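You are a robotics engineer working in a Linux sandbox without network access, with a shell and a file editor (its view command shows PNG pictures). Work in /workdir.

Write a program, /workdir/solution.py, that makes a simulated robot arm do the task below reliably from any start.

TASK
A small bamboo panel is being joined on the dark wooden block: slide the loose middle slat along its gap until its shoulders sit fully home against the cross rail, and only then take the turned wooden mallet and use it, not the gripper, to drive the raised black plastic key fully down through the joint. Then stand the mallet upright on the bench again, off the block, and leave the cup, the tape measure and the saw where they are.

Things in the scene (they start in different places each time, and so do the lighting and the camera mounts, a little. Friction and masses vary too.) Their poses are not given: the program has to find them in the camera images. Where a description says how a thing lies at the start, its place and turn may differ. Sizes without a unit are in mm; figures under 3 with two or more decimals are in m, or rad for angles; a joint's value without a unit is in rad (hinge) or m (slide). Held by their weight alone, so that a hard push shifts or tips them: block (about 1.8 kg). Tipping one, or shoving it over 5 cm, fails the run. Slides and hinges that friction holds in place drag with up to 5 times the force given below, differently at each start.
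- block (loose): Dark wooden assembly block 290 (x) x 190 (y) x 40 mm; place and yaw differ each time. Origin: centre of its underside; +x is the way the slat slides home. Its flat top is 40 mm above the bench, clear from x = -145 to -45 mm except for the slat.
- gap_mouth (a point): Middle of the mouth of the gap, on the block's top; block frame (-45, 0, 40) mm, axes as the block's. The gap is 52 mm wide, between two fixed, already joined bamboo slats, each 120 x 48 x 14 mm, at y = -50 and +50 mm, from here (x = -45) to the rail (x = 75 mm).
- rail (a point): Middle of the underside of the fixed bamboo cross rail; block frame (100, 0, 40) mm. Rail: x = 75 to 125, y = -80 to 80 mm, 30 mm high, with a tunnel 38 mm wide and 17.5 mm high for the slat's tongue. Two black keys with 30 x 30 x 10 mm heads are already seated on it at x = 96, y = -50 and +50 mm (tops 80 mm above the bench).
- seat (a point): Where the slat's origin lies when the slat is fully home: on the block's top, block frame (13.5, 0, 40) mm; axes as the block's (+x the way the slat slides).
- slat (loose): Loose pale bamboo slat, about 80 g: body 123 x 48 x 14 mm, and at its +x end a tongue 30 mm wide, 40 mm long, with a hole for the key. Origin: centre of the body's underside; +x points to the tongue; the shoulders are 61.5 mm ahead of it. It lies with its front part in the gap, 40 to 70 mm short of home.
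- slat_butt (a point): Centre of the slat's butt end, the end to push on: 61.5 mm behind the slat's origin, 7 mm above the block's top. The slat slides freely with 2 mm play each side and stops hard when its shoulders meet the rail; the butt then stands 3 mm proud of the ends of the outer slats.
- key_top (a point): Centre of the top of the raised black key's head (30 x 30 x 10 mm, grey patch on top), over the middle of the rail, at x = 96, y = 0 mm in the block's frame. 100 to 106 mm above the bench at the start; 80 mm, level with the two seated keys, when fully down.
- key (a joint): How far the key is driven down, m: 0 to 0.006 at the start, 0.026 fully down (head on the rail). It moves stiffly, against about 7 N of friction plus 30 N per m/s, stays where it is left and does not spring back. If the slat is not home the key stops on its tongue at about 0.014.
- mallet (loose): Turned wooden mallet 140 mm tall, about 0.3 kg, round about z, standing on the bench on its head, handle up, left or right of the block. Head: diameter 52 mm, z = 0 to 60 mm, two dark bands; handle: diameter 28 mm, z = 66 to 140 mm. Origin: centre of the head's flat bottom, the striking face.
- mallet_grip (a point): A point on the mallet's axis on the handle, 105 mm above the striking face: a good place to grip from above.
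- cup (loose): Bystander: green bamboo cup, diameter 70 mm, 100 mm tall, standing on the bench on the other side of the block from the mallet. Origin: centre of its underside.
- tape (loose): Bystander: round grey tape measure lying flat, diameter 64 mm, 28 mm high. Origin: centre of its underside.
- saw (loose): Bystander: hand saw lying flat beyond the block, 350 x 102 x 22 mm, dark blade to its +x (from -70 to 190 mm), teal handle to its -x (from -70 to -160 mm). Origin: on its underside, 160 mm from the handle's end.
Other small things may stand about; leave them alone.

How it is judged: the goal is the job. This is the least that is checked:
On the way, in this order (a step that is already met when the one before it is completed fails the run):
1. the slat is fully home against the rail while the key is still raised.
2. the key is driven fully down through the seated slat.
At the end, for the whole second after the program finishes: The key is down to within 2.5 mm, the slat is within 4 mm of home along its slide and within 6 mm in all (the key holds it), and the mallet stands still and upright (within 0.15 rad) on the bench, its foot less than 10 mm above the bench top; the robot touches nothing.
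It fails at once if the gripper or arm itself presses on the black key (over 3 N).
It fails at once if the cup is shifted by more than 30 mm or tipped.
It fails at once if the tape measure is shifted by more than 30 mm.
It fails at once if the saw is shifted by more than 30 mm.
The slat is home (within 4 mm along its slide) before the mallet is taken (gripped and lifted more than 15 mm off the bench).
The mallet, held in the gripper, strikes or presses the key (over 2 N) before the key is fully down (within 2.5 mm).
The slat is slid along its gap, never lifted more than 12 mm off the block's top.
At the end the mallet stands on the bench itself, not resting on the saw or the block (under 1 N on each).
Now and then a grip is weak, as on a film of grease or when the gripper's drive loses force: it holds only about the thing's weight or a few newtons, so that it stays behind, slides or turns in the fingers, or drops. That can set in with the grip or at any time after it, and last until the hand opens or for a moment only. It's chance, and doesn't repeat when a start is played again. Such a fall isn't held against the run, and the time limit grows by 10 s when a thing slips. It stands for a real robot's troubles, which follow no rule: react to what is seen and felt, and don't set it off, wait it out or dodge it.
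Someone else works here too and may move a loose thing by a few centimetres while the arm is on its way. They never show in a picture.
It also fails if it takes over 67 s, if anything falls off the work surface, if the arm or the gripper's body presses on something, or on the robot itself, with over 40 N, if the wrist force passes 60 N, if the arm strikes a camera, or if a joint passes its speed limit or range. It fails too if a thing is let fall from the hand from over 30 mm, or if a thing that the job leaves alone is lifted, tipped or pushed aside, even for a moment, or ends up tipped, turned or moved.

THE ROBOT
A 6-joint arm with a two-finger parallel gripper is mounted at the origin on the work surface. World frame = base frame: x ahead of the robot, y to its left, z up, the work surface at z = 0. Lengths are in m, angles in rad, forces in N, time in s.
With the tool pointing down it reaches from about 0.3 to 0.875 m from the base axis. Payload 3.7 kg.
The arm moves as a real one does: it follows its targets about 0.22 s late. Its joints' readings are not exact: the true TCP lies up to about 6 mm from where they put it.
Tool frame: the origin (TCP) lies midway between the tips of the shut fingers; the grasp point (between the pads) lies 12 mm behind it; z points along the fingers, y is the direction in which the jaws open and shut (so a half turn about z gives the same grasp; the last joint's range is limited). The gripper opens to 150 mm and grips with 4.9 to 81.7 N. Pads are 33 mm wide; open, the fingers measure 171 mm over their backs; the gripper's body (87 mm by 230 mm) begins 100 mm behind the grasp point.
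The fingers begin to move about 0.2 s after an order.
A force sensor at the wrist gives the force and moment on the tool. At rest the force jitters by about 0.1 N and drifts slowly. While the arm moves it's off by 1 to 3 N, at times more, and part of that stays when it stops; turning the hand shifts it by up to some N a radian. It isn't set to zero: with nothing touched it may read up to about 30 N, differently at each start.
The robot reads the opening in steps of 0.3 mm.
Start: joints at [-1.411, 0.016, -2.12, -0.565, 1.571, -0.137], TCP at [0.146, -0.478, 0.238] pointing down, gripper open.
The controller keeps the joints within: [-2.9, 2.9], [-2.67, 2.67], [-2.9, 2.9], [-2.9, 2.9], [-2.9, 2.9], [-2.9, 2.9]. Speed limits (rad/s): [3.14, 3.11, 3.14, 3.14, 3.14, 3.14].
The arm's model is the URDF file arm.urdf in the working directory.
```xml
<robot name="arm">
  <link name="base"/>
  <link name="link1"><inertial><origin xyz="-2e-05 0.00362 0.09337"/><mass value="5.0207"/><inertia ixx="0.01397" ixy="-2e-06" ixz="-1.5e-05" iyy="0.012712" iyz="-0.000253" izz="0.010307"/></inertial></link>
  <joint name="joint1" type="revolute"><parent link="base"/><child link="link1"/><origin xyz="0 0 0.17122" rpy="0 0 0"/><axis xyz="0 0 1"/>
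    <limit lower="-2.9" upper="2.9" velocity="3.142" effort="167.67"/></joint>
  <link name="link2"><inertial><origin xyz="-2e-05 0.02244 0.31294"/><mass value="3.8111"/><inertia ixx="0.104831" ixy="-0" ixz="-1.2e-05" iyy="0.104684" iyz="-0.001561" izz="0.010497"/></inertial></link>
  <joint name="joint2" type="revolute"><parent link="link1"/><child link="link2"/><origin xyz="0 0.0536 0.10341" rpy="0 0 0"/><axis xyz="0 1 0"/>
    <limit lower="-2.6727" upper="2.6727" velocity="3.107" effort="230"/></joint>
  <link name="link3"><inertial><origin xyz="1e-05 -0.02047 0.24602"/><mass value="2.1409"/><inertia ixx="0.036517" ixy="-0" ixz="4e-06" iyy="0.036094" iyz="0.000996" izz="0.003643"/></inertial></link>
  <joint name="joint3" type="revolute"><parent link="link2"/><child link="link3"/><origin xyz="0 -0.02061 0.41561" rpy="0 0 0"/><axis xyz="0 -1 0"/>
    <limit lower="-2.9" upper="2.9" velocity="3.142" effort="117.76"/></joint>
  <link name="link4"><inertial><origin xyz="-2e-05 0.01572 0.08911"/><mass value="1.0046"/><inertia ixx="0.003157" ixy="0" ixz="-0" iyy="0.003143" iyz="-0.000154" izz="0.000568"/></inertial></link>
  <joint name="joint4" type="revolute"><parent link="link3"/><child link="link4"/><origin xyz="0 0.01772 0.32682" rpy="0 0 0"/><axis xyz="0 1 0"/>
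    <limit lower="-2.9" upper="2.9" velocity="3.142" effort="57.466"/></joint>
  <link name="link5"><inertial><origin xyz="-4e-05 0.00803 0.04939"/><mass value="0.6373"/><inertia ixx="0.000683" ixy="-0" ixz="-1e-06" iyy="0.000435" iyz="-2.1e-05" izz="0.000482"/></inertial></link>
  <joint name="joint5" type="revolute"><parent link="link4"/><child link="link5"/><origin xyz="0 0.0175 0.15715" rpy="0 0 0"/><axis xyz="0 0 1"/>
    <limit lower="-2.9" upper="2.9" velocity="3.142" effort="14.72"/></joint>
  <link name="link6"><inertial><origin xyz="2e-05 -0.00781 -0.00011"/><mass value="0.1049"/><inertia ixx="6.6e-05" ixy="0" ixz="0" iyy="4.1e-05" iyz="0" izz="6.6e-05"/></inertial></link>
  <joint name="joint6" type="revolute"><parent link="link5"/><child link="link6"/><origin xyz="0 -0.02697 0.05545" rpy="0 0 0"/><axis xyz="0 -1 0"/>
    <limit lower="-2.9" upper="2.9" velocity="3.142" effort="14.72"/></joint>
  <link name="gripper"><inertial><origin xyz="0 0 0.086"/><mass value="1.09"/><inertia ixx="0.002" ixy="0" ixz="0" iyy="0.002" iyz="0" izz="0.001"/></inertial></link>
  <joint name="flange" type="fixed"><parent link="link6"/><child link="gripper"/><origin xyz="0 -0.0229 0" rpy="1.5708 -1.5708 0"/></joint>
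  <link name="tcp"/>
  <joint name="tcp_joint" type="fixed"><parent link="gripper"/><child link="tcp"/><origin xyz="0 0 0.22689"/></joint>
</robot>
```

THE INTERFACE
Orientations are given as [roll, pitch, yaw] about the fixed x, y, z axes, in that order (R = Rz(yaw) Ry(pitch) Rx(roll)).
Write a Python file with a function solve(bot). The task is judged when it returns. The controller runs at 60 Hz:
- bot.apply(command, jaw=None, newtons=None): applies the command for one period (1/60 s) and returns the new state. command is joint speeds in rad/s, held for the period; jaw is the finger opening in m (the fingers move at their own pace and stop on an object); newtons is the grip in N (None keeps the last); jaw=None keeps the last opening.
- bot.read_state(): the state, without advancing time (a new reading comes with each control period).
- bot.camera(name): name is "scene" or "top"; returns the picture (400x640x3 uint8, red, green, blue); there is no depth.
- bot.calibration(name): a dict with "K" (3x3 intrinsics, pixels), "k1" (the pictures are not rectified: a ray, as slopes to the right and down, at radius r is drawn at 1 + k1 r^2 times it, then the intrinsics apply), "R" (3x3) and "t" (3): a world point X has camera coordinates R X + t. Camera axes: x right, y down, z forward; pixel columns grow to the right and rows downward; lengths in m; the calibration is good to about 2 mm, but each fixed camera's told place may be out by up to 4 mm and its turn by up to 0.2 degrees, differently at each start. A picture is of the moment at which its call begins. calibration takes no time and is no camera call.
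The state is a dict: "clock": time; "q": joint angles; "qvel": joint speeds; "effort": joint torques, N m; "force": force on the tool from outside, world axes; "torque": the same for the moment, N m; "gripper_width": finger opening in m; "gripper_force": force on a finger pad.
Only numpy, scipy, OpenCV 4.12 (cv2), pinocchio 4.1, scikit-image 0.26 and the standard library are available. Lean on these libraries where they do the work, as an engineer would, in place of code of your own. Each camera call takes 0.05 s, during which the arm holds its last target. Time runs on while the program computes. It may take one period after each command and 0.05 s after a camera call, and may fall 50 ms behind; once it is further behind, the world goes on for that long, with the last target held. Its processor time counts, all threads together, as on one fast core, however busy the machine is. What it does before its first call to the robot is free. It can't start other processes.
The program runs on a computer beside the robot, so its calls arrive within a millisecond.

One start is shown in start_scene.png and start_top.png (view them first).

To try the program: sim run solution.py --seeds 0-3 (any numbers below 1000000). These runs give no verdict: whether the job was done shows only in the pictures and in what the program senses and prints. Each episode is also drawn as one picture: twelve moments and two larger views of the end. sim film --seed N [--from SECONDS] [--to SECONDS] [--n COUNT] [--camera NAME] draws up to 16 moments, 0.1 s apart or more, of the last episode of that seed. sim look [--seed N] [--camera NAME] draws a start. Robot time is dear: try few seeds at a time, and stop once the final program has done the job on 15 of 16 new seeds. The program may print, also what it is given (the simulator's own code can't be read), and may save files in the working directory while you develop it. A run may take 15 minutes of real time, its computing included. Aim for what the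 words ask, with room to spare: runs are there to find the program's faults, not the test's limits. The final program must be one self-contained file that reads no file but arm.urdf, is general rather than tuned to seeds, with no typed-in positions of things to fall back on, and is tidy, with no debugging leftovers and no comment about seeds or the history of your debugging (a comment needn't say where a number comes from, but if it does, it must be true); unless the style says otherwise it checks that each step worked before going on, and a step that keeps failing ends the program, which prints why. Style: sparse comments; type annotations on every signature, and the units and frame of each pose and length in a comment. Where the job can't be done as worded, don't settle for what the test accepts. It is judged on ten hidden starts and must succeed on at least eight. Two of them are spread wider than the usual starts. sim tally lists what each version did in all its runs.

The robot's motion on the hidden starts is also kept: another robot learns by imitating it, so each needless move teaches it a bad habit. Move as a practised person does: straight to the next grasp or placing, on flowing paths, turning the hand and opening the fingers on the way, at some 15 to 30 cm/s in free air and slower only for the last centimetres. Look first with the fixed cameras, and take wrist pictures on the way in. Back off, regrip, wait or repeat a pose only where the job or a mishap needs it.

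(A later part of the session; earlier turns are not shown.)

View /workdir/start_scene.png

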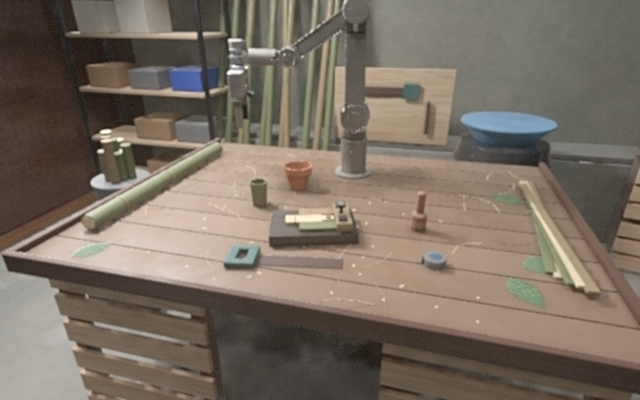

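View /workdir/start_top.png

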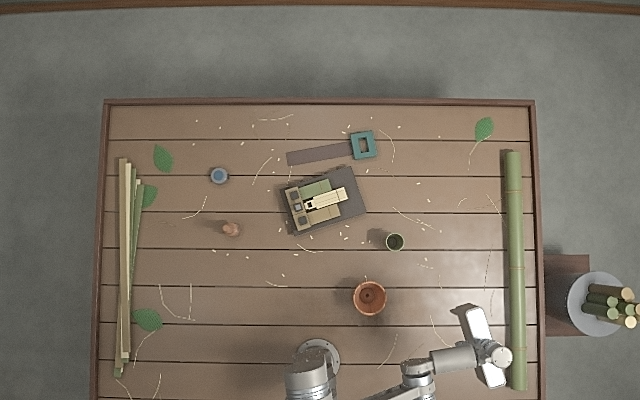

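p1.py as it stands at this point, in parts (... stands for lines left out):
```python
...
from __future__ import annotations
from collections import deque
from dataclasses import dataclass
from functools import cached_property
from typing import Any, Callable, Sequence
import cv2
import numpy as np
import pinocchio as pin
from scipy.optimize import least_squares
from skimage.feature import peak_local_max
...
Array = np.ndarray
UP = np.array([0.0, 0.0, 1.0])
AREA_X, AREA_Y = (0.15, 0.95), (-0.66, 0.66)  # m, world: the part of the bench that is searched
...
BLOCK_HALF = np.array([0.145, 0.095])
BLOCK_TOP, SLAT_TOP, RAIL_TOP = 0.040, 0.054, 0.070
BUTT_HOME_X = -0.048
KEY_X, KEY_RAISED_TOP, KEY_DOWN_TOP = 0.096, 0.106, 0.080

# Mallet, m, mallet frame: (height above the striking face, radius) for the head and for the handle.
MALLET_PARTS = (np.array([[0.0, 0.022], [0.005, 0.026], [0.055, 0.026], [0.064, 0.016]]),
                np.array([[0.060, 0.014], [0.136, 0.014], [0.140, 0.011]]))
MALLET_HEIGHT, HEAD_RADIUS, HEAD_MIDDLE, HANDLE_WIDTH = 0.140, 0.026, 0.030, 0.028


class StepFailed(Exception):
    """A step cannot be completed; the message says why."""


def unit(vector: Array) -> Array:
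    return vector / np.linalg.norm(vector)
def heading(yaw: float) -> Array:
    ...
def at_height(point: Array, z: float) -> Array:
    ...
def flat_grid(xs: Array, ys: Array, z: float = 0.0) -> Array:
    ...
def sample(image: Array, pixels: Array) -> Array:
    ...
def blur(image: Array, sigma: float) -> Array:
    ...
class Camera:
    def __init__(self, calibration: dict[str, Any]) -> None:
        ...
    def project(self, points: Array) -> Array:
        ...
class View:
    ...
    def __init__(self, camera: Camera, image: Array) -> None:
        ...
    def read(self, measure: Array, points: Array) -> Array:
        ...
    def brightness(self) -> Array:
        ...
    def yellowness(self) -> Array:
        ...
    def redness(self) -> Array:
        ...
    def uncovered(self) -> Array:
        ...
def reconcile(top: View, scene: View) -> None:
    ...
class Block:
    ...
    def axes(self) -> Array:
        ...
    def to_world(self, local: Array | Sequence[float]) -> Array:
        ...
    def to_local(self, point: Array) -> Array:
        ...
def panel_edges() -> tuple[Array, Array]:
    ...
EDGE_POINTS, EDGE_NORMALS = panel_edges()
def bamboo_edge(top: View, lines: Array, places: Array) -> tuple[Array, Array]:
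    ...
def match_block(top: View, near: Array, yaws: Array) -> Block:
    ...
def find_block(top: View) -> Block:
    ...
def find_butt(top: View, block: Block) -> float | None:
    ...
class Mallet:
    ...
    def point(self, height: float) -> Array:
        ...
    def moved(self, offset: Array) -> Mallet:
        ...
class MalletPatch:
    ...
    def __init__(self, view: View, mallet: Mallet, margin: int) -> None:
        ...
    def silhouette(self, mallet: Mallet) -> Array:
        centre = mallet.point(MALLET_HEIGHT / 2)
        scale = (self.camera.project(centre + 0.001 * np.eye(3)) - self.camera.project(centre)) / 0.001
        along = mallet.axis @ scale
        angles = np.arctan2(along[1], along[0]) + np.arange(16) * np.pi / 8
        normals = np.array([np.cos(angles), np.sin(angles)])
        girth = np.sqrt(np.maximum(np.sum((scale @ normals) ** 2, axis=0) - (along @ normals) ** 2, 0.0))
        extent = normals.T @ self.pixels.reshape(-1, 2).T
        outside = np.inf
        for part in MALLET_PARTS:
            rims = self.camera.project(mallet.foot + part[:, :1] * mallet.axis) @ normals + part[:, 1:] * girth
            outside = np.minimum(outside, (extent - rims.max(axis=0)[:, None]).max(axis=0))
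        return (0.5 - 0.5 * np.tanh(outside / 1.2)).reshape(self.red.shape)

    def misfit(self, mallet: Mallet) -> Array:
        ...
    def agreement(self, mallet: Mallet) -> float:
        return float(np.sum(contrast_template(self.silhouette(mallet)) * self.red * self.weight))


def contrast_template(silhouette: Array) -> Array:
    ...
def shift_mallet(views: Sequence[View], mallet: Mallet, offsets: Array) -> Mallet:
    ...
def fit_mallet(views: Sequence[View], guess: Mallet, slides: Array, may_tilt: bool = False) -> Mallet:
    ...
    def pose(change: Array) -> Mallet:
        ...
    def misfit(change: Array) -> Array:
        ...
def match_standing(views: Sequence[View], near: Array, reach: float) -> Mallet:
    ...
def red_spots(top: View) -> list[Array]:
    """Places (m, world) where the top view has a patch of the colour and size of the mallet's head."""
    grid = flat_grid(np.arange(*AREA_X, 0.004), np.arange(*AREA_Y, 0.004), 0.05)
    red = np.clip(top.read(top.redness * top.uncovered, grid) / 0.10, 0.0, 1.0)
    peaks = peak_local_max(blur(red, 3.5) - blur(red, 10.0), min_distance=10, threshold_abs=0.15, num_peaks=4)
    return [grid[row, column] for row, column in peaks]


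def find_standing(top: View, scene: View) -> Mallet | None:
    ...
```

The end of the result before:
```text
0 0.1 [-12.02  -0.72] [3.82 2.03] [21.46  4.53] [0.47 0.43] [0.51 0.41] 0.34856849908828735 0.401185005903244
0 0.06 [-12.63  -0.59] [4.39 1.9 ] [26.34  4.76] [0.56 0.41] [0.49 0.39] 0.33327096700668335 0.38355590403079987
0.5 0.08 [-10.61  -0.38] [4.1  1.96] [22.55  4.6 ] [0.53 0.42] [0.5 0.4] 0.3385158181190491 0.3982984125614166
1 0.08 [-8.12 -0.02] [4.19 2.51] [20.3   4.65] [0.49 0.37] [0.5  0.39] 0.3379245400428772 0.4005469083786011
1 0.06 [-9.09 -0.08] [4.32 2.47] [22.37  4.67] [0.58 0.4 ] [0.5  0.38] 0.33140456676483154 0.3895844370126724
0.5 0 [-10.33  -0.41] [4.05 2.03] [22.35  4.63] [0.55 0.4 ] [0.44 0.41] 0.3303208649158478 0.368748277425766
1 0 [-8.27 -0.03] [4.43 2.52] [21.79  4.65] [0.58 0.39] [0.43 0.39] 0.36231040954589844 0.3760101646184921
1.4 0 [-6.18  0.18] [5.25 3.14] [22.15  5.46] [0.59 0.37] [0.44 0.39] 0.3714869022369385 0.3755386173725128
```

```bash
cd /workdir; cat > t3.py <<'E'
exec(open('t2.py').read().split('old=')[0])
def tens(a,c):
    gy,gx=np.gradient(a.astype(np.float32));n=gx*gx+gy*gy+c*c
    return np.dstack([(gx*gx-gy*gy)/n,2*gx*gy/n,.5*(gx*gx+gy*gy)/n]).astype(np.float32)
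def shift(views,m,off,we,c):
    centre,total=m.point(.07),0
    for view in views:
        shifts=view.camera.project(centre+off)-view.camera.project(centre);reach=int(np.abs(shifts).max())+2
        wide=MalletPatch(view,m,14+reach);sil=MalletPatch(view,m,14).silhouette(m)
        a=cv2.matchTemplate(wide.red*wide.weight,contrast_template(sil),cv2.TM_CCORR)
        t=tens(sil,3);t/=t[...,2].sum()*2
        e=cv2.matchTemplate(tens(np.log(sample(view.brightness,wide.pixels)+6),c)*wide.weight[...,None],t,cv2.TM_CCORR)
        total=total+cv2.remap((1-we)*a+we*e,(shifts+reach)[None].astype(np.float32),None,cv2.INTER_CUBIC)[0]
    return Mallet(m.foot+off[total.argmax()],m.axis,total.max()/len(views))
st=np.arange(-.025,.025,.001);off=flat_grid(st,st).reshape(-1,3)
for we,c in ((0,.05),(.5,.05),(1,.05),(.5,.025),(.75,.025),(.75,.1)):
    E=[];S=[];O=[];J=[]
    for top,sc,m in V:
        a=shift([top],m,off,we,c);b=shift([sc],m,off,we,c)
        u=unit(at_height(-sc.camera.R.T@sc.camera.t-m.foot,0));e=(a.foot-b.foot)*1e3
        E.append((e@u,e@np.cross(UP,u)));S.append((a.score,b.score,shift([top,sc],m,off,we,c).score))
        for p in red_spots(top):
            if np.linalg.norm((p-m.foot)[:2])>.05:O.append(shift([top,sc],Mallet(at_height(p,0),UP),off,we,c).score)
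    print(we,c,np.mean(E,0),np.std(E,0),np.abs(E).max(0),np.min(S,0),np.max(O))
E
python3 t3.py
```

```text
0 0.05 [-11.64  -0.86] [6.01 2.32] [19.51  5.39] [0.48 0.47 0.51] 0.40783292
0.5 0.05 [-8.79 -1.28] [8.71 2.52] [24.98  7.02] [0.49 0.41 0.47] 0.2940039
1 0.05 [-7.63 -2.22] [10.85  5.2 ] [26.38 24.41] [0.35 0.28 0.38] 0.28421724
0.5 0.025 [-8.59 -1.33] [9.39 2.52] [25.83  7.04] [0.52 0.48 0.52] 0.32082695
0.75 0.025 [-8.01 -1.66] [10.05  2.68] [25.9   7.09] [0.48 0.45 0.5 ] 0.33362794
0.75 0.1 [-7.58 -2.17] [8.28 5.47] [24.98 25.13] [0.34 0.23 0.33] 0.23325604
```

```bash
cd /workdir; python3 - <<'E'
s=open('p1.py').read()
s=s.replace('''0.140, 0.026, 0.030, 0.028
''','''0.140, 0.026, 0.030, 0.028
GLARE_DROP = 0.0045  # m: glare pales the mallet's upward faces, so its red outline lies this much lower
''')
s=s.replace('''            rims = self.camera.project(mallet.foot + part[:, :1] * mallet.axis) @ normals + part[:, 1:] * girth
''','''            centres = self.camera.project(mallet.foot + part[:, :1] * mallet.axis - GLARE_DROP * UP)
            rims = centres @ normals + part[:, 1:] * girth
''')
s=s.replace('''        return float(np.sum(contrast_template(self.silhouette(mallet)) * self.red * self.weight))''','''        template = contrast_template(self.silhouette(mallet))
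        return float(np.sum(template * self.red * np.where(template > 0, self.weight, 1.0)))''')
s=s.replace('''    red = np.clip(top.read(top.redness * top.uncovered, grid) / 0.10, 0.0, 1.0)
    peaks = peak_local_max(blur(red, 3.5) - blur(red, 10.0), min_distance=10, threshold_abs=0.15, num_peaks=4)''','''    red = np.clip(top.read(top.redness, grid) / 0.10, 0.0, 1.0)
    spots = blur(red * top.read(top.uncovered, grid), 3.5) - blur(red, 10.0)
    peaks = peak_local_max(spots, min_distance=10, threshold_abs=0.15, num_peaks=4)''')
open('p1.py','w').write(s)
E
python3 t1.py | cut -d'|' -f2 | cut -c1-70
cat > p2.py <<'E'


# ---------------------------------------------------------------- moving the arm

PERIOD, CAMERA_TIME, LAG = 1 / 60, 0.05, 0.22  # s
JOINT_RANGE = np.array([2.9, 2.67, 2.9, 2.9, 2.9, 2.9])  # rad, either way
JOINT_SPEED = 2.8  # rad/s


def pointing_down(yaw: float) -> Array:
    """Tool rotation with the fingers down and the tool's x axis at `yaw`."""
    return pin.rpy.rpyToMatrix(np.pi, 0.0, yaw)


def eased_time(elapsed: float, blend: float) -> float:
    """max(elapsed, 0), with the corner rounded over `blend` seconds."""
    u = min(max(elapsed / blend + 0.5, 0.0), 1.0)
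    return blend * (u ** 3 - u ** 4 / 2) + max(elapsed - blend / 2, 0.0)


@dataclass
class Leg:
    """A straight piece of the tool's path. Legs overlap in time and add up, which rounds the corners."""
    shift: Array  # m, world
    turn: Array  # rotation vector, rad, world
    start: float
    end: float
    blend_in: float
    blend_out: float

    def progress(self, time: float) -> float:
        moving = eased_time(time - self.start, self.blend_in) - eased_time(time - self.end, self.blend_out)
        return moving / (self.end - self.start)


class Arm:
    """Steers the TCP along queued legs. Positions are in m, and all poses are in the world frame."""

    def __init__(self, bot: Any) -> None:
        self.model = pin.buildModelFromUrdf("arm.urdf")
        self.data, self.tcp = self.model.createData(), self.model.getFrameId("tcp")
        self.bot, self.state = bot, bot.read_state()
        self.cameras = {name: Camera(bot.calibration(name)) for name in ("top", "scene")}
        self.joints = np.array(self.state["q"])  # rad, as commanded
        self.base = self.forward(self.joints)  # pose that the legs add to
        self.legs: list[Leg] = []
        self.time = 0.0  # s along the legs
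        self.jaw: float | None = None
        self.newtons: float | None = None
        self.forces = deque([np.array(self.state["force"])], maxlen=30)

    def forward(self, joints: Array) -> tuple[Array, Array]:
        pin.framesForwardKinematics(self.model, self.data, joints)
        pose = self.data.oMf[self.tcp]
        return pose.translation.copy(), pose.rotation.copy()

    def inverse(self, position: Array, rotation: Array, joints: Array) -> Array:
        for _ in range(3):
            now_at, now_turned = self.forward(joints)
            error = np.concatenate([position - now_at, pin.log3(rotation @ now_turned.T)])
            jacobian = pin.computeFrameJacobian(self.model, self.data, joints, self.tcp, pin.LOCAL_WORLD_ALIGNED)
            joints = joints + np.linalg.solve(jacobian.T @ jacobian + 1e-4 * np.eye(6), jacobian.T @ error)
        return joints

    def planned(self, time: float = np.inf) -> tuple[Array, Array]:
        """The commanded pose at `time`; by default, at the end of the queued legs."""
        position, rotation = self.base
        for leg in self.legs:
            share = leg.progress(min(time, leg.end + leg.blend_out))
            position, rotation = position + share * leg.shift, pin.exp3(share * leg.turn) @ rotation
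        return position, rotation

    @property
    def position(self) -> Array:
        return self.forward(np.array(self.state["q"]))[0]

    @property
    def rotation(self) -> Array:
        return self.forward(np.array(self.state["q"]))[1]

    def force(self, periods: int = 2) -> Array:
        return np.mean(list(self.forces)[-periods:], axis=0)

    def go(self, position: Array, speed: float, blend: float = 0.3, rotation: Array | None = None) -> float:
        """Queue a leg at `speed` (m/s) whose end is rounded over `blend` (s); return its time of arrival."""
        last_position, last_rotation = self.planned()
        turn = np.zeros(3) if rotation is None else pin.log3(rotation @ last_rotation.T)
        last = max(self.legs, key=lambda leg: leg.end, default=None)
        if last and last.end - last.blend_out / 2 >= self.time:
            start, blend_in = last.end, last.blend_out
        else:
            blend_in = 0.15 + speed
            start = self.time + blend_in / 2
        duration = max(np.linalg.norm(position - last_position) / speed, np.linalg.norm(turn) / 1.0,
                       abs(blend - blend_in) / 2, PERIOD)
        self.legs.append(Leg(position - last_position, turn, start, start + duration, blend_in, blend))
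        return start + duration

    def veer(self, shift: Array, yaw: float = 0.0) -> None:
        """Displace the rest of the queued path by `shift` (m) and turn the tool by `yaw` (rad)."""
        start = self.time + 0.1
        self.legs.append(Leg(shift, yaw * UP, start, start + 0.1 + np.linalg.norm(shift) / 0.3, 0.2, 0.2))

    def stop(self, position: Array | None = None) -> None:
        """Drop the queued legs and aim at once for `position`, by default the present target."""
        target, rotation = self.planned(self.time)
        self.base, self.legs = (target if position is None else position, rotation), []

    def tick(self, lead: float = 0.0) -> None:
        self.time += PERIOD
        wanted = self.inverse(*self.planned(self.time + lead), self.joints)
        if np.any(np.abs(wanted) > JOINT_RANGE - 0.02):
            raise StepFailed("the path leaves a joint's range")
        speeds = (wanted - self.joints) / PERIOD
        speeds /= max(1.0, np.abs(speeds).max() / JOINT_SPEED)
        self.joints = self.joints + speeds * PERIOD
        self.state = self.bot.apply(speeds, jaw=self.jaw, newtons=self.newtons)
        self.forces.append(np.array(self.state["force"]))

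    def run(self, until: float | None = None, unless: Callable[[], bool] | None = None) -> bool:
        """Follow the legs up to a time, by default their end; return True if `unless` cut that short."""
        if until is None:
            until = max((leg.end + leg.blend_out / 2 for leg in self.legs), default=self.time)
        while self.time < until:
            self.tick()
            if unless and unless():
                return True
        return False

    def look(self, name: str) -> View:
        # The target is held during a picture, so it is first set to where it should be halfway through.
        self.tick(lead=CAMERA_TIME / 2)
        self.time += CAMERA_TIME
        return View(self.cameras[name], self.bot.camera(name))
E
cat > p3.py <<'E'


# ---------------------------------------------------------------- the job

TRAVEL_SPEED = 0.27  # m/s
TRAVEL_Z = 0.195  # m, world: fingertips clear of the standing mallet
CARRY_Z = 0.135  # m, world: striking face clear of the raised key
PUSH_Z = BLOCK_TOP + 0.005  # m, world: fingertips while pushing the slat
PAD_HALF_WIDTH = 0.0165  # m, along tool x
GRIP_HEIGHT = 0.078  # m, mallet frame: fingertips just above the head, which backs them up when pressing
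OPEN_JAW = 0.09  # m
GRIP_NEWTONS = 70.0


class Job:
    def __init__(self, bot: Any) -> None:
        self.arm = Arm(bot)
        top, scene = self.arm.look("top"), self.arm.look("scene")
        reconcile(top, scene)
        self.block = find_block(top)
        self.butt = find_butt(top, self.block)
        self.mallet = find_standing(top, scene)
        self.log("block", self.block.origin*1e3, np.degrees(self.block.yaw), self.butt, self.mallet.foot*1e3, self.mallet.score)

    def log(self, *a):
        np.set_printoptions(suppress=True, precision=1)
        print("%.2f" % self.arm.state["clock"], *[round(float(x), 3) if isinstance(x, (float, np.floating)) else x for x in a])

    def check_block(self):
        top = self.arm.look("top")
        b = match_block(top, self.block.origin, self.block.yaw + np.arange(-5, 6) * 0.06)
        self.log("blk", (b.origin - self.block.origin)[:2]*1e3, np.degrees(b.yaw - self.block.yaw), b.seen, find_butt(top, b), "tcp", self.arm.position*1e3)
        if b.seen > 0.4:
            self.block = b
        return top

    def check_mallet(self):
        top = self.check_block()
        top.uncovered
        self.arm.run(self.arm.time + 0.06)
        scene = self.arm.look("scene")
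        m = match_standing([top, scene], self.mallet.foot, 0.07)
        self.log("mal", (m.foot - self.mallet.foot)[:2]*1e3, m.score, "tcp", (self.arm.position - m.foot)*1e3)
        if m.score > 0.25 and np.linalg.norm(m.foot - self.mallet.foot) > 0.008:
            self.arm.veer(m.foot - self.mallet.foot)
            self.mallet = m

    def held(self):
        scene = self.arm.look("scene")
        g = Mallet(self.arm.position - self.hang * UP, UP)
        m = fit_mallet([scene], shift_mallet([scene], g, np.arange(-0.07, 0.03, 0.002)[:, None] * UP), np.eye(3)[1:])
        self.log("held", (m.foot - g.foot)[1:]*1e3, m.score, "z", g.foot[2], self.arm.state["gripper_width"], self.arm.state["gripper_force"])

    def carry(self, until):
        while self.arm.time + 0.4 < until:
            self.arm.run(self.arm.time + 0.3)
            self.held()
        self.arm.run(until)

    def do(self):
        arm, block = self.arm, self.block
        arm.jaw, arm.newtons = 0.0, GRIP_NEWTONS
        rot = max((pointing_down(block.yaw + k * np.pi) for k in (0, 1)), key=lambda r: r[:, 0] @ arm.rotation[:, 0])
        local = [self.butt - PAD_HALF_WIDTH - 0.012, 0, PUSH_Z]
        p = block.to_world(local)
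        corner = arm.go(at_height(p, TRAVEL_Z), TRAVEL_SPEED, 0.8, rot)
        low = arm.go(p + 0.012 * UP, 0.2, 0.4)
        down = arm.go(p, 0.03, 0.2)
        for t in (corner - 0.9, corner - 0.3, corner + 0.3):
            arm.run(t)
            old = self.block
            self.check_block()
            arm.veer(self.block.to_world(local) - old.to_world(local), self.block.yaw - old.yaw)
        block = self.block
        home = block.to_world([BUTT_HOME_X - PAD_HALF_WIDTH, 0, PUSH_Z])
        way = heading(block.yaw)
        arm.go(home - 0.007 * way, 0.06, 0.3)
        arm.go(home + 0.016 * way, 0.014, 0.1)
        arm.run(down + 0.1)
        f0 = arm.force(12)
        hit = arm.run(unless=lambda: (f0 - arm.force()) @ way > 4.0)
        self.log("push", hit, (arm.position - home) @ block.axes * 1e3)
        arm.stop(arm.position)
        arm.go(arm.position - 0.005 * way + 0.006 * UP, 0.05, 0.3)
        rise = arm.go(at_height(arm.planned()[0], TRAVEL_Z - 0.02), 0.22, 0.7)
        corner = arm.go(at_height(self.mallet.foot, TRAVEL_Z), TRAVEL_SPEED, 0.7, pointing_down(-1.4))
        end = arm.go(self.mallet.point(GRIP_HEIGHT), 0.15, 0.5)
        arm.run(rise - 0.3)
        arm.jaw = OPEN_JAW
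        for t in (corner - 0.7, corner - 0.3, corner + 0.1):
            arm.run(t)
            self.check_mallet()
        arm.run(end + 0.1)
        arm.jaw = 0.0
        arm.run(arm.time + 1.2, lambda: arm.state["gripper_force"] > 40)
        self.hang = arm.position[2]
        spot = arm.planned()[0]
        self.log("grip", arm.state["gripper_width"], arm.state["gripper_force"], self.hang)
        arm.go(at_height(spot, CARRY_Z + self.hang), 0.22, 0.7)
        corner = arm.go(self.block.to_world([KEY_X, 0, CARRY_Z + self.hang]), TRAVEL_SPEED, 0.6)
        near = arm.go(self.block.to_world([KEY_X, 0, KEY_RAISED_TOP + 0.003 + self.hang]), 0.05, 0.2)
        arm.go(self.block.to_world([KEY_X, 0, KEY_DOWN_TOP + 0.002 + self.hang]), 0.018, 0.3)
        arm.go(self.block.to_world([KEY_X, 0, KEY_DOWN_TOP - 0.025 + self.hang]), 0.004, 0.2)
        self.carry(near)
        f0 = arm.force(12)
        rec = []
        def bottom():
            z, f = arm.position[2] - self.hang, (arm.force() - f0)[2]
            rec.append((z, f))
            prev = [b for a, b in rec if z + 0.001 < a < z + 0.005]
            return f > 42 or (z < 0.084 and f > np.median(prev) + 8)
        hit = arm.run(unless=bottom)
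        self.log("press", hit, np.array([rec[-1][0]*1e3, rec[-1][1], np.median([b for a, b in rec if 0.085 < a < 0.095]), max(a for a, b in rec if b > 3)*1e3]))
        arm.stop(at_height(arm.planned()[0], arm.position[2]))
        arm.go(at_height(arm.planned()[0], 0.125 + self.hang), 0.12, 0.5)
        arm.go(at_height(spot, 0.115 + self.hang), TRAVEL_SPEED, 0.7)
        near = arm.go(spot + 0.005 * UP, 0.17, 0.5)
        arm.go(spot - 0.025 * UP, 0.008, 0.2)
        self.carry(near + 0.2)
        f0 = arm.force(20)
        hit = arm.run(unless=lambda: (arm.force() - f0)[2] > 3.0)
        self.log("down", hit, (arm.position[2] - self.hang)*1e3)
        arm.stop(at_height(spot, arm.position[2]))
        arm.jaw = 0.07
        arm.run(arm.time + 0.25)
        arm.go(at_height(spot, TRAVEL_Z - 0.02), 0.18, 0.4)
        arm.run()
        self.check_mallet()


def solve(bot: Any) -> None:
    Job(bot).do()
E
cat > devwrap.py <<'E'


_solve = solve
def solve(bot):
    import pickle, time
    class W:
        def __init__(s): s.L=[]; s.I=[]
        def apply(s,c,**k):
            st=bot.apply(c,**k); s.L.append(dict(st,cmd=np.array(c),**k)); return st
        def read_state(s): return bot.read_state()
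        def calibration(s,n): return bot.calibration(n)
        def camera(s,n):
            im=bot.camera(n); s.I.append((len(s.L),n,im)); return im
    w=W()
    try: _solve(w)
    finally:
        cal={n:bot.calibration(n) for n in('top','scene')}
        tag='%08d'%(int(abs(np.sum(cal['top']['t']))*1e12)%10**8)
        pickle.dump((w.L,w.I,cal),open(f'data/log_{tag}.pkl','wb')); print('TAG',tag)
E
cat > go.sh <<'E'
#!/bin/bash
# usage: go.sh seeds [extra-file]
cat p1.py p2.py p3.py > solution.py; cat solution.py $2 devwrap.py > dev.py
sim run dev.py --seeds $1 > run.log 2>&1
awk '/^seed [0-9]+:/{s=$2;sub(":","",s)} /TAG/{system("mv data/log_"$2".pkl data/r"s".pkl")}' run.log
grep -v -e TAG -e printed: run.log | sed 's/(forces smoothed.*limit)//'
E
chmod +x go.sh; ./go.sh 0-1
```

```text
 [-1.7  3.9] [0.69, 0.12] [1.8 0. ] 0.69 0.69 [ 9.7 14.1 24.8] [ 6.7 1
 [ 3.3 -6.5] [0.63] [-0.  -5.1] 0.61 0.68 [ 5.1  9.9 15.2] [ 6.7 14.2 
 [-0.5  5.5] [0.64, 0.16] [ 0.9 -2. ] 0.68 0.6 [ 9.1 14.2 29.1] [ 5.9 
 [2.  5.6] [0.56] [-6.  0.] 0.62 0.5 [ 5.9 11.  20.6] [ 3.4  7.  12.2]
 [-5.8 -2.6] [0.51, 0.21] [17.  -3.6] 0.61 0.43 [ 4.9  8.9 18. ] [ 8.5
 [-3.5 -7.7] [0.55] [-0.5 -3.3] 0.5 0.61 [ 4.7  7.9 11. ] [ 5.6  9.8 1
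 [ 0.6 -4.3] [0.63, 0.26] [-2.6 -7.2] 0.59 0.69 [ 4.7  8.8 17.3] [ 7.3
 [-1.3 -3. ] [0.56, 0.18] [4.9 2.4] 0.58 0.54 [ 5.4  9.3 20.1] [6.2 8.
 [5.1 0.6] [0.64] [ 0.1 -0.3] 0.58 0.7 [ 5.5  9.6 19.6] [ 7.6 12.7 15.
 [1.4 4.4] [0.62, 0.13] [-0.8 -1. ] 0.59 0.65 [ 6.3  9.1 17.4] [ 5.1 1
 [5.4 6. ] [0.65, 0.22] [-2.9 -0.1] 0.6 0.7 [ 6.5  9.3 19.2] [ 6.9 12.
 [1.7 1.4] [0.68] [-0.9  0. ] 0.63 0.74 [ 7.5  9.7 16.4] [11.  19.4 24
 [3.9 7.2] [0.64, 0.14] [-0.7  3.3] 0.63 0.65 [ 8.   9.7 13.2] [ 6.5 1
 [-1.6  3.5] [0.64, 0.11, 0.12] [ 2.7 -0. ] 0.64 0.64 [ 7.5 10.  15.7]
 [-1.4  4.1] [0.52, 0.21, 0.04] [-5.   3.1] 0.47 0.57 [ 4.6  7.8 15. ]
 [-1.   8.4] [0.58] [-1.1  2. ] 0.53 0.64 [ 6.6  8.5 13.5] [ 6.3 10.6 
 [4.3 8.9] [0.62, 0.21] [0.2 3.6] 0.56 0.69 [ 6.6  9.7 14.8] [ 8.5 14.
 [8.1 2.9] [0.57, 0.04] [-5.7  0.1] 0.51 0.62 [ 4.3  6.8 13.2] [ 2.1 1
 [6.9 1.1] [0.59, 0.25] [-8.1 -8.3] 0.55 0.66 [ 5.4  8.7 17.4] [ 5.6 1
 [ 1.3 -5. ] [0.65, 0.05] [-4.2 -1.4] 0.64 0.65 [ 8.1 11.1 19.9] [ 7.4
 [6.3 4.1] [0.59, 0.07] [-4.8 -5.7] 0.5 0.69 [ 4.3  6.9 14.7] [ 9.4 18
 [-5.   1.2] [0.61, 0.21, 0.1] [-5.7 -0.6] 0.59 0.63 [ 7.3  9.5 17.4] 
 [-1.7  3.4] [0.62, 0.17] [15.1 -0.2] 0.64 0.62 [ 7.7 11.7 21.9] [ 5.5
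 [-1.3 -3.2] [0.58, 0.23, 0.07] [-5.7 -2.1] 0.58 0.58 [ 6.  10.6 18.6]
seed 0: ran (20.36 s, 0.16 s of it while the program computed)
  peaks : {'wrist_N': 15.8, 'joint_speed': 0.33}
    0.08 block [ 515.1 -102.4    0. ] 67.604 -0.094 [427.3 287.4   0. ] 0.684
    1.18 blk [0. 0.] -0.005 0.903 -0.094 tcp [ 244.1 -399.9  225.3]
    1.77 blk [-0.1 -0.1] -0.083 0.927 -0.094 tcp [ 368.2 -298.3  209. ]
    2.38 blk [-0.  -0.1] 0.072 0.919 -0.094 tcp [ 460.6 -224.2  166.1]
    4.78 push True [ 0.3 -0.8  0.6]
    6.61 blk [ 0.  -0.3] 0.021 0.806 -0.048 tcp [462.7  49.  186.2]
    6.74 mal [ 0.5 -0.2] 0.684 tcp [  29.1 -202.6  186.9]
    7.01 blk [0.1 0.4] -0.035 0.944 -0.048 tcp [447.6 155.6 191.3]
    7.14 mal [-0.6  0.4] 0.604 tcp [ 16.  -96.7 192.7]
    7.41 blk [ 0.1 -0.1] -0.07 0.887 -0.048 tcp [433.7 251.2 189.2]
    7.54 mal [-1.1 -0.3] 0.412 tcp [  4.8 -16.6 180.7]
    8.78 grip 0.027 58.148 0.079
    9.09 held [-1.1 -3.6] 0.503 z 0.002 0.027 69.936
    9.46 held [-0.5  0.9] 0.487 z 0.062 0.027 69.937
    9.82 held [-1.   0.3] 0.499 z 0.121 0.027 69.937
    10.19 held [-1.6  1.2] 0.476 z 0.134 0.027 69.937
    10.56 held [-2.6 -1.7] 0.472 z 0.136 0.027 69.937
    10.93 held [-3.4 -1.3] 0.457 z 0.133 0.027 69.938
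    14.51 press True [ 79.7  18.3  10.4 102.5]
    14.82 held [-3.  -1.7] 0.392 z 0.082 0.027 69.936
    15.19 held [-3.   1.3] 0.436 z 0.116 0.027 69.937
    15.56 held [-2.5 -1.7] 0.479 z 0.122 0.027 69.937
    15.93 held [-0.5  0.3] 0.491 z 0.12 0.027 69.937
    16.29 held [-1.5  0.2] 0.494 z 0.114 0.027 69.937
    16.68 held [-0.2  0.2] 0.486 z 0.074 0.027 69.937
    17.69 down True 0.1
    18.88 blk [-0.   0.1] 0.066 0.903 -0.049 tcp [429.2 288.4 166.9]
    19.01 mal [1.2 0.1] 0.671 tcp [ -0.1   0.5 172.7]
seed 1: ran (20.09 s, 0.16 s of it while the program computed)
  peaks : {'wrist_N': 18.21, 'joint_speed': 0.27}
    0.08 block [445.4  59.5   0. ] 110.558 -0.109 [ 452.6 -203.1    0. ] 0.631
    1.62 blk [ 0.  -0.1] -0.045 0.944 -0.109 tcp [ 307.2 -290.9  218.9]
    2.23 blk [-0. -0.] 0.011 0.944 -0.109 tcp [ 410.8 -167.9  206.4]
    2.83 blk [ 0.  -0.1] 0.019 0.944 None tcp [487.9 -78.1 165.7]
    5.34 push True [-2.2 -0.5  0.7]
    6.21 blk [-0.4  1.1] 0.082 0.798 None tcp [472.7 -13.2 136.8]
    6.34 mal [-0.4  0.7] 0.675 tcp [ 19.5 176.9 157.4]
    6.61 blk [ 0.2 -0.1] 0.046 0.944 -0.048 tcp [466.7 -75.1 180.1]
    6.74 mal [-0.4  0.4] 0.643 tcp [ 11.4  94.8 185.4]
    7.01 blk [-0. -0.] -0.027 0.944 -0.049 tcp [ 457.6 -166.7  187.1]
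    7.14 mal [1.7 2.1] 0.342 tcp [  1.9  15.1 179.9]
    8.38 grip 0.027 64.12 0.079
    8.69 held [-1.5 -7.4] 0.551 z 0.002 0.027 69.948
    9.06 held [-0.6 -2.3] 0.484 z 0.062 0.027 69.947
    9.43 held [ 0.2 -3.9] 0.499 z 0.121 0.027 69.947
    9.79 held [  0.1 -11. ] 0.469 z 0.135 0.027 69.948
    10.16 held [-0.2 -7.2] 0.482 z 0.136 0.027 69.948
    10.53 held [ 0.9 -2.9] 0.506 z 0.135 0.027 69.947
    10.89 held [ 4.5 -1.4] 0.538 z 0.126 0.027 69.948
    14.12 press True [ 80.   19.6  12.1 102.7]
    14.44 held [ 4.  -0.3] 0.55 z 0.083 0.027 69.947
    14.81 held [4.9 1.4] 0.544 z 0.115 0.027 69.947
    15.18 held [ 0.6 -3.6] 0.469 z 0.123 0.027 69.948
    15.54 held [-0. -8.] 0.506 z 0.12 0.027 69.947
    15.91 held [ 0.1 -5.7] 0.481 z 0.117 0.027 69.947
    16.27 held [ 0.1 -3.7] 0.492 z 0.092 0.027 69.948
    16.66 held [-0.1 -4. ] 0.521 z 0.033 0.027 69.947
    17.43 down True 0.031
    18.61 blk [ 0. -0.] 0.007 0.944 -0.049 tcp [ 454.3 -204.3  166.8]
    18.74 mal [6.9 2.7] 0.333 tcp [ -5.8  -3.5 172.7]
seed 0 drawn, picture: /workdir/pics/film_27_0.png
seed 1 drawn, picture: /workdir/pics/film_27_1.png
2 run
```

View /workdir/pics/film_27_0.png

```bash
cd /workdir; ./go.sh 2-7
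```

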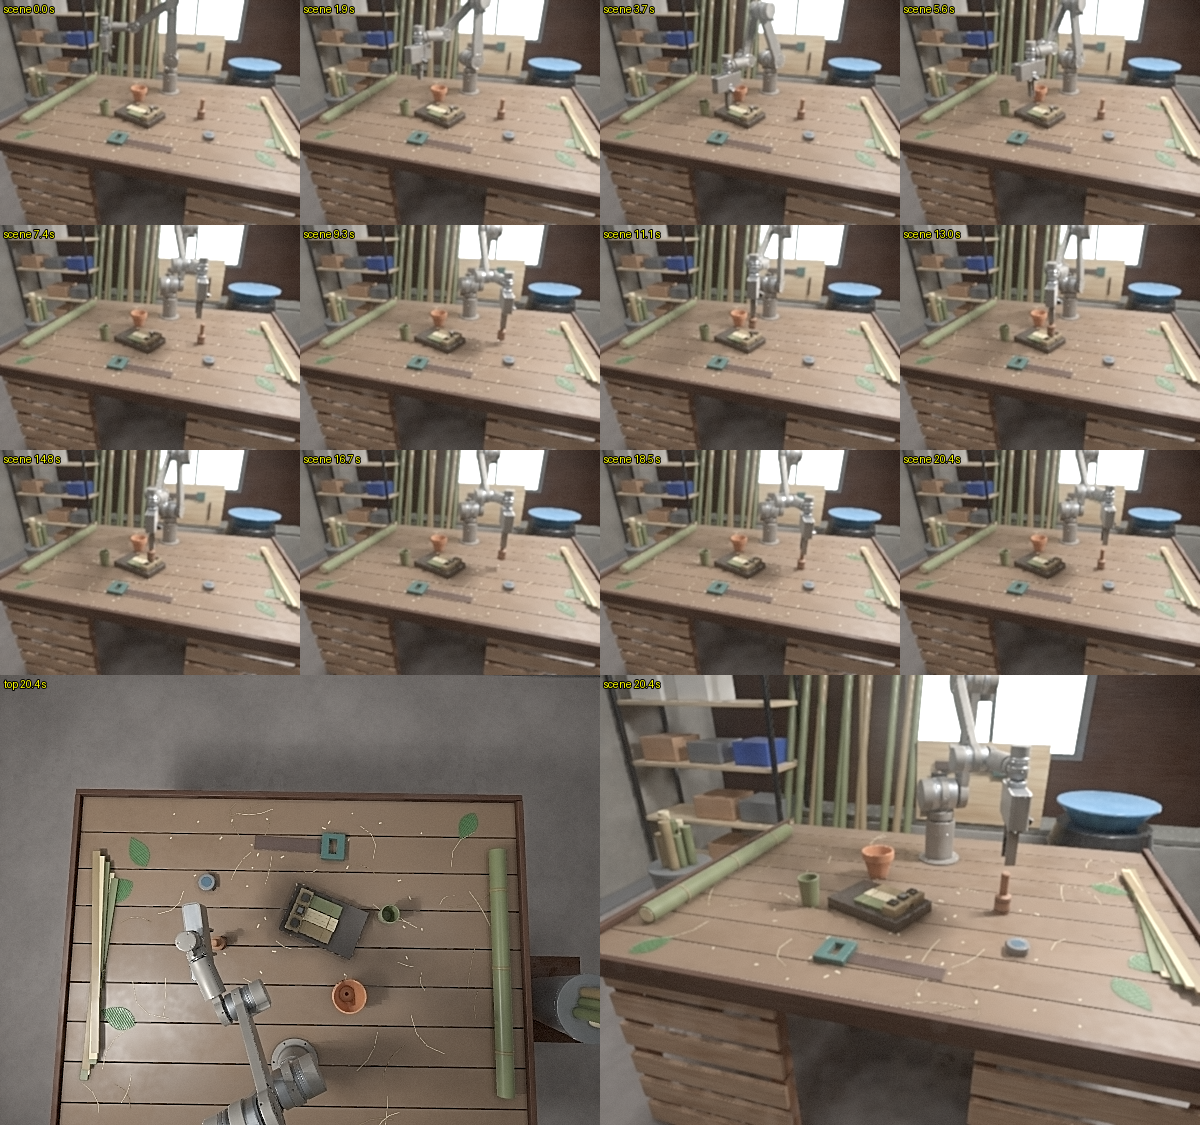

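```text
seed 2: ran (19.07 s, 0.17 s of it while the program computed)
  peaks : {'wrist_N': 12.89, 'joint_speed': 0.29}; upsets: ['mallet was moved 19 mm at 7.4 s']
    0.08 block [609.4  31.4   0. ] 71.281 -0.1 [520.1 293.4   0. ] 0.646
    1.77 blk [ 0.1 -0. ] 0.037 0.944 -0.1 tcp [ 354.5 -287.8  217.5]
    2.37 blk [-0.1  0. ] -0.07 0.935 -0.1 tcp [ 473.2 -178.8  205.8]
    2.97 blk [-0. -0.] 0.058 0.944 -0.101 tcp [560.6 -98.4 165.4]
    5.27 push True [-2.6 -0.8  0.7]
    6.67 blk [0.  0.9] 0.044 0.637 -0.049 tcp [569.3  63.2 181.8]
    6.80 mal [-0.1 -0.2] 0.658 tcp [  42.2 -195.5  184.5]
    7.07 blk [ 0.2 -0.3] -0.093 0.944 -0.048 tcp [547.3 167.5 188.8]
    7.20 mal [-0.   0.6] 0.548 tcp [ 20.4 -91.5 191.7]
    7.47 blk [-0.  -0.1] -0.01 0.935 -0.048 tcp [527.9 260.5 188.3]
    7.60 mal [17.  -9.9] 0.505 tcp [-12.5  -5.  179.2]
    8.82 grip 0.027 55.163 0.079
    9.13 held [ 2.2 -1.7] 0.438 z 0.002 0.027 69.815
    9.50 held [3.1 2.5] 0.428 z 0.062 0.027 69.816
    9.87 held [2.9 4. ] 0.422 z 0.121 0.027 69.816
    10.23 held [2.6 3.5] 0.419 z 0.136 0.027 69.817
    10.60 held [1.  3.6] 0.432 z 0.13 0.027 69.816
    13.68 press True [ 79.5  15.5   7.8 103.8]
    14.00 held [ 2.2 -0. ] 0.452 z 0.081 0.027 69.814
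    14.37 held [0.2 3.4] 0.435 z 0.116 0.027 69.813
    14.73 held [1.3 2.2] 0.411 z 0.12 0.027 69.813
    15.10 held [2.4 4.5] 0.422 z 0.106 0.027 69.815
    15.47 held [3.  4.2] 0.427 z 0.056 0.027 69.814
    16.40 down True -0.132
    17.58 blk [-0.   0.1] -0.049 0.944 -0.048 tcp [539.  284.2 167.3]
    17.72 mal [2.3 1. ] 0.619 tcp [ -1.3  -0.6 172.7]
seed 3: ran (20.68 s, 0.23 s of it while the program computed)
  peaks : {'wrist_N': 17.46, 'joint_speed': 0.3}; upsets: ['mallet was moved 25 mm at 7.2 s']
    0.08 block [435.3  13.3   0. ] 93.718 -0.116 [534.5 384.2   0. ] 0.554
    1.35 blk [ 0. -0.] 0.013 0.911 -0.116 tcp [ 255.5 -353.1  223. ]
    1.95 blk [-0.   0.1] 0.092 0.903 -0.116 tcp [ 360.3 -231.2  208.6]
    2.55 blk [ 0.1 -0. ] 0.06 0.903 -0.082 tcp [ 438.7 -140.8  166.9]
    5.42 push True [ 1.3 -0.5  0.6]
    7.22 blk [-0.   0.4] 0.009 0.927 -0.049 tcp [486.2 148.4 186.7]
    7.35 mal [ 2.1 17.4] 0.434 tcp [ -42.8 -218.   188.5]
    7.62 blk [0.1 0.4] -0.228 0.879 -0.049 tcp [508.9 255.1 191.9]
    7.75 mal [-14.   4.] 0.388 tcp [  -4.9 -109.   193.8]
    8.02 blk [-0.2 -0.1] 0.08 0.911 -0.049 tcp [529.7 365.1 190.4]
    8.15 mal [-1.  -0.7] 0.462 tcp [  5.7 -18.7 180.5]
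    9.38 grip 0.027 63.164 0.079
    9.70 held [ 0.4 -4.1] 0.351 z 0.002 0.027 69.947
    10.07 held [ 1.7 -0.4] 0.342 z 0.063 0.027 69.947
    10.43 held [1.1 0.4] 0.327 z 0.122 0.027 69.947
    10.80 held [-0.1  3.5] 0.338 z 0.135 0.027 69.947
    11.17 held [-0.9  0.9] 0.348 z 0.136 0.027 69.947
    11.53 held [0.9 1. ] 0.352 z 0.133 0.027 69.947
    14.85 press True [ 80.5  20.2  12.5 102.1]
    15.17 held [-1.3 -1.8] 0.352 z 0.083 0.027 69.947
    15.53 held [-0.7 -1.5] 0.353 z 0.115 0.027 69.946
    15.90 held [-0.5  0.6] 0.362 z 0.123 0.027 69.947
    16.27 held [0.4 1.6] 0.36 z 0.121 0.027 69.947
    16.65 held [ 1.4 -1.1] 0.329 z 0.109 0.027 69.947
    17.03 held [1.2 0.4] 0.314 z 0.061 0.027 69.948
    17.97 down True 0.146
    19.15 blk [0. 0.] 0.016 0.927 -0.049 tcp [524.2 406.6 167.6]
    19.28 mal [-0.3 -0. ] 0.554 tcp [  1.3   0.5 172.8]
seed 4: ran (22.05 s, 0.18 s of it while the program computed)
  peaks : {'wrist_N': 17.2, 'joint_speed': 0.34}
    0.08 block [593.9 103.3   0. ] 70.373 -0.1 [ 413.5 -190.4    0. ] 0.513
    1.93 blk [0.4 0.2] 0.258 0.911 -0.1 tcp [ 360.  -236.4  216.2]
    2.53 blk [-0.2 -0.2] -0.003 0.911 -0.1 tcp [ 467.1 -115.3  205.2]
    3.13 blk [-0.  -0.1] -0.158 0.935 -0.065 tcp [545.2 -26.7 165. ]
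    5.72 push True [ 1.8 -0.9  0.7]
    6.90 blk [0.3 0. ] 0.116 0.944 -0.048 tcp [546.7  -1.6 175.1]
    7.03 mal [1.7 0.8] 0.494 tcp [113.6 162.1 181.1]
    7.30 blk [ 0. -0.] -0.008 0.952 -0.047 tcp [489.4 -85.  187.7]
    7.43 mal [1.7 0.7] 0.499 tcp [ 54.1  75.4 190.2]
    7.70 blk [0.1 0.1] 0.098 0.944 -0.048 tcp [ 435.2 -162.9  187.5]
    7.83 mal [-14.6  -2. ] 0.214 tcp [ 26.   14.5 179.8]
    9.07 grip 0.027 53.583 0.079
    9.38 held [8.  7.9] 0.274 z 0.002 0.027 70.0
    9.75 held [9.9 8.5] 0.329 z 0.061 0.027 70.0
    10.12 held [ 5.3 -1.1] 0.337 z 0.12 0.027 70.0
    10.48 held [-3.2 -6.7] 0.304 z 0.135 0.027 70.0
    10.85 held [2.1 6.2] 0.51 z 0.135 0.027 70.001
    11.22 held [5.1 5.2] 0.46 z 0.136 0.027 70.0
    11.58 held [2.5 6. ] 0.476 z 0.134 0.027 69.999
    15.78 press True [79.1 19.9 11.8 99.9]
    16.10 held [5.8 1.4] 0.554 z 0.081 0.027 70.0
    16.48 held [5.  5.9] 0.557 z 0.118 0.027 70.0
    16.87 held [1.9 5.8] 0.424 z 0.123 0.027 70.0
    17.25 held [2.8 5.7] 0.539 z 0.121 0.027 70.0
    17.63 held [-7.8  1.4] 0.311 z 0.119 0.027 70.0
    18.02 held [ 6.3 -2.4] 0.316 z 0.112 0.027 69.999
    18.40 held [9.6 7.7] 0.347 z 0.071 0.027 69.999
    19.38 down True -0.011
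    20.57 blk [-0.1  0. ] -0.027 0.96 -0.048 tcp [ 415.3 -191.7  166.7]
    20.70 mal [-6.7 -0.5] 0.218 tcp [  7.9  -0.4 172.8]
seed 5: ran (21.36 s, 0.19 s of it while the program computed)
  peaks : {'wrist_N': 17.75, 'joint_speed': 0.33}
    0.08 block [435.9  17.    0. ] 79.952 -0.117 [ 444.9 -359.3    0. ] 0.556
    1.29 blk [-0.1 -0. ] 0.019 0.944 -0.116 tcp [ 236.2 -360.5  224.1]
    1.89 blk [ 0.1 -0. ] 0.009 0.952 -0.116 tcp [ 333.1 -232.5  209.2]
    2.49 blk [-0.1  0.1] -0.018 0.935 None tcp [ 405.1 -137.2  166.9]
    5.34 push True [ 0.9 -0.8  0.5]
    6.62 blk [0.1 0.2] 0.036 0.919 -0.048 tcp [ 431.7 -122.3  178.3]
    6.76 mal [-0.8  0.3] 0.617 tcp [-10.1 203.2 182.7]
    7.03 blk [-0.  0.] -0.035 0.935 -0.049 tcp [ 438.5 -226.   188.1]
    7.16 mal [-0.1 -0. ] 0.489 tcp [ -3.9  97.6 190.4]
    7.42 blk [-0.  -0.2] -0.03 0.952 -0.048 tcp [ 444.3 -322.4  188.3]
    7.56 mal [0.5 0.7] 0.302 tcp [ -0.3  17.  179.9]
    8.79 grip 0.027 56.247 0.079
    9.11 held [ 0.2 -3.9] 0.471 z 0.002 0.027 69.998
    9.47 held [1.6 0.3] 0.452 z 0.062 0.027 69.998
    9.84 held [2.2 1.2] 0.472 z 0.121 0.027 69.998
    10.21 held [3.8 1.5] 0.451 z 0.135 0.027 69.998
    10.57 held [4.  0.6] 0.428 z 0.135 0.027 69.998
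    10.94 held [4.4 1.3] 0.462 z 0.135 0.027 69.998
    11.31 held [ 5.2 -0.9] 0.507 z 0.135 0.027 69.998
    11.68 held [6.1 1.3] 0.494 z 0.128 0.027 69.998
    14.97 press True [ 80.   20.   11.9 105.7]
    15.29 held [ 5.7 -1.8] 0.511 z 0.083 0.027 69.998
    15.66 held [5.7 1. ] 0.528 z 0.115 0.027 69.999
    16.02 held [3.6 0.4] 0.459 z 0.124 0.027 69.998
    16.41 held [4.3 1.1] 0.463 z 0.122 0.027 69.999
    16.79 held [3.8 1.9] 0.423 z 0.12 0.027 69.999
    17.18 held [2.8 0.5] 0.464 z 0.117 0.027 69.999
    17.56 held [ 2.6 -0.8] 0.469 z 0.091 0.027 69.998
    17.94 held [ 0.3 -3.7] 0.424 z 0.033 0.027 69.999
    18.69 down True -0.062
    19.88 blk [0.1 0. ] 0.051 0.952 -0.048 tcp [ 446.2 -360.7  167.1]
    20.01 mal [0.5 0.6] 0.344 tcp [  0.3  -1.4 172.7]
seed 6: ran (20.62 s, 0.13 s of it while the program computed)
  peaks : {'wrist_N': 17.26, 'joint_speed': 0.27}
    0.08 block [494.  -33.9   0. ] 84.256 -0.089 [ 423.7 -341.1    0. ] 0.632
    1.35 blk [ 0. -0.] 0.04 0.927 -0.089 tcp [ 275.5 -354.1  222. ]
    1.95 blk [-0. -0.] -0.063 0.927 -0.088 tcp [ 390.4 -241.6  207.7]
    2.55 blk [-0.2 -0. ] 0.014 0.919 -0.085 tcp [ 475.7 -159.7  165.8]
    5.12 push True [ 3.6 -0.6  0.6]
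    6.18 blk [0.3 0.6] 0.009 0.935 -0.046 tcp [ 483.1 -126.5  164.9]
    6.32 mal [ 0.5 -0. ] 0.604 tcp [ 52.3 190.1 175.6]
    6.58 blk [-0.   0.1] -0.025 0.944 -0.048 tcp [ 459.7 -214.3  186.1]
    6.72 mal [2.6 1.4] 0.572 tcp [ 24.5  91.2 189.7]
    6.98 blk [ 0.  -0.1] 0.059 0.952 -0.048 tcp [ 434.8 -306.2  188.2]
    7.12 mal [8.3 4.4] 0.339 tcp [ -2.3  12.  180.3]
    8.35 grip 0.027 46.575 0.079
    8.67 held [-1.  -7.2] 0.534 z 0.002 0.027 69.982
    9.03 held [-1.6  0.4] 0.495 z 0.062 0.027 69.982
    9.40 held [-2.3 -1.1] 0.513 z 0.121 0.027 69.982
    9.77 held [-1.4 -1.3] 0.512 z 0.135 0.027 69.982
    10.13 held [  5.2 -39.7] 0.38 z 0.135 0.027 69.982
    10.50 held [-0.1  2.5] 0.407 z 0.135 0.027 69.982
    10.87 held [ 2.2 -2.3] 0.457 z 0.131 0.027 69.982
    14.47 press True [ 80.   19.6  11.8 101.9]
    14.78 held [ 4.2 -1.1] 0.488 z 0.082 0.027 69.982
    15.15 held [2.9 0.7] 0.468 z 0.115 0.027 69.983
    15.52 held [2.1 1.5] 0.511 z 0.123 0.027 69.982
    15.88 held [  1.  -26.4] 0.359 z 0.121 0.027 69.982
    16.25 held [-1.1 -1.5] 0.496 z 0.119 0.027 69.982
    16.63 held [-1.8 -0.5] 0.517 z 0.108 0.027 69.982
    17.02 held [-2.  -1.5] 0.506 z 0.059 0.027 69.983
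    17.95 down True 0.074
    19.13 blk [0.  0.1] -0.035 0.992 -0.048 tcp [ 433.4 -338.   167. ]
    19.27 mal [ 6.7 -1.1] 0.44 tcp [ -5.9   0.3 172.7]
seed 7: ran (20.41 s, 0.21 s of it while the program computed)
  peaks : {'wrist_N': 17.84, 'joint_speed': 0.3}
    0.08 block [481.5 -93.6   0. ] 77.538 -0.109 [ 508.2 -405.4    0. ] 0.558
    1.14 blk [0.1 0. ] 0.033 0.927 -0.109 tcp [ 226.9 -413.5  227. ]
    1.74 blk [-0.  -0.1] -0.072 0.927 -0.109 tcp [ 350.7 -312.   210.2]
    2.34 blk [-0.1  0. ] 0.018 0.927 -0.108 tcp [ 443.8 -236.8  167.4]
    4.96 push True [-0.7 -0.6  0.6]
    6.03 blk [0.3 0.5] 0.086 0.911 -0.048 tcp [ 474.1 -189.7  164.9]
    6.16 mal [-0.  -0.2] 0.565 tcp [-29.7 191.1 176.4]
    6.42 blk [-0.1 -0. ] -0.06 0.919 -0.048 tcp [ 489.3 -278.6  187. ]
    6.56 mal [2.2 1.5] 0.289 tcp [-15.1  90.6 190.3]
    6.83 blk [0. 0.] 0.009 0.911 -0.048 tcp [ 504.9 -371.9  188.7]
    6.96 mal [-6.9 -4. ] 0.268 tcp [  5.9  19.9 179.6]
    8.18 grip 0.027 57.715 0.08
    8.49 held [1.3 4.5] 0.329 z 0.001 0.027 69.159
    8.86 held [ 0.6 -6.4] 0.364 z 0.062 0.027 69.156
    9.22 held [ 0.3 -0.3] 0.364 z 0.122 0.027 69.152
    9.59 held [1.  0.7] 0.373 z 0.135 0.027 69.156
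    9.96 held [ 1.9 -1.8] 0.29 z 0.136 0.027 69.157
    10.32 held [ -2.5 -27.2] 0.277 z 0.136 0.027 69.157
    10.69 held [ 2.9 -2.6] 0.315 z 0.133 0.027 69.161
    14.24 press True [ 79.9  20.1  12.1 101.2]
    14.56 held [ 4.5 -3.4] 0.402 z 0.082 0.027 69.241
    14.93 held [ 3.8 -4. ] 0.385 z 0.115 0.027 69.247
    15.29 held [ -8.9 -11.7] 0.248 z 0.124 0.027 69.242
    15.66 held [3.5 0.6] 0.231 z 0.122 0.027 69.242
    16.02 held [1.6 2.5] 0.359 z 0.12 0.027 69.242
    16.41 held [0.2 2. ] 0.35 z 0.109 0.027 69.239
    16.79 held [ 0.  -8.3] 0.357 z 0.062 0.027 69.241
    17.74 down True -0.25
    18.93 blk [-0.1  0.1] -0.095 0.952 -0.048 tcp [ 502.6 -410.8  167.6]
    19.06 mal [-3.1 -0.1] 0.412 tcp [  3.8  -0.7 172.8]
seed 2 drawn, picture: /workdir/pics/film_33_2.png
seed 3 drawn, picture: /workdir/pics/film_33_3.png
seed 4 drawn, picture: /workdir/pics/film_33_4.png
seed 5 drawn, picture: /workdir/pics/film_33_5.png
seed 6 drawn, picture: /workdir/pics/film_33_6.png
seed 7 drawn, picture: /workdir/pics/film_33_7.png
6 run
```

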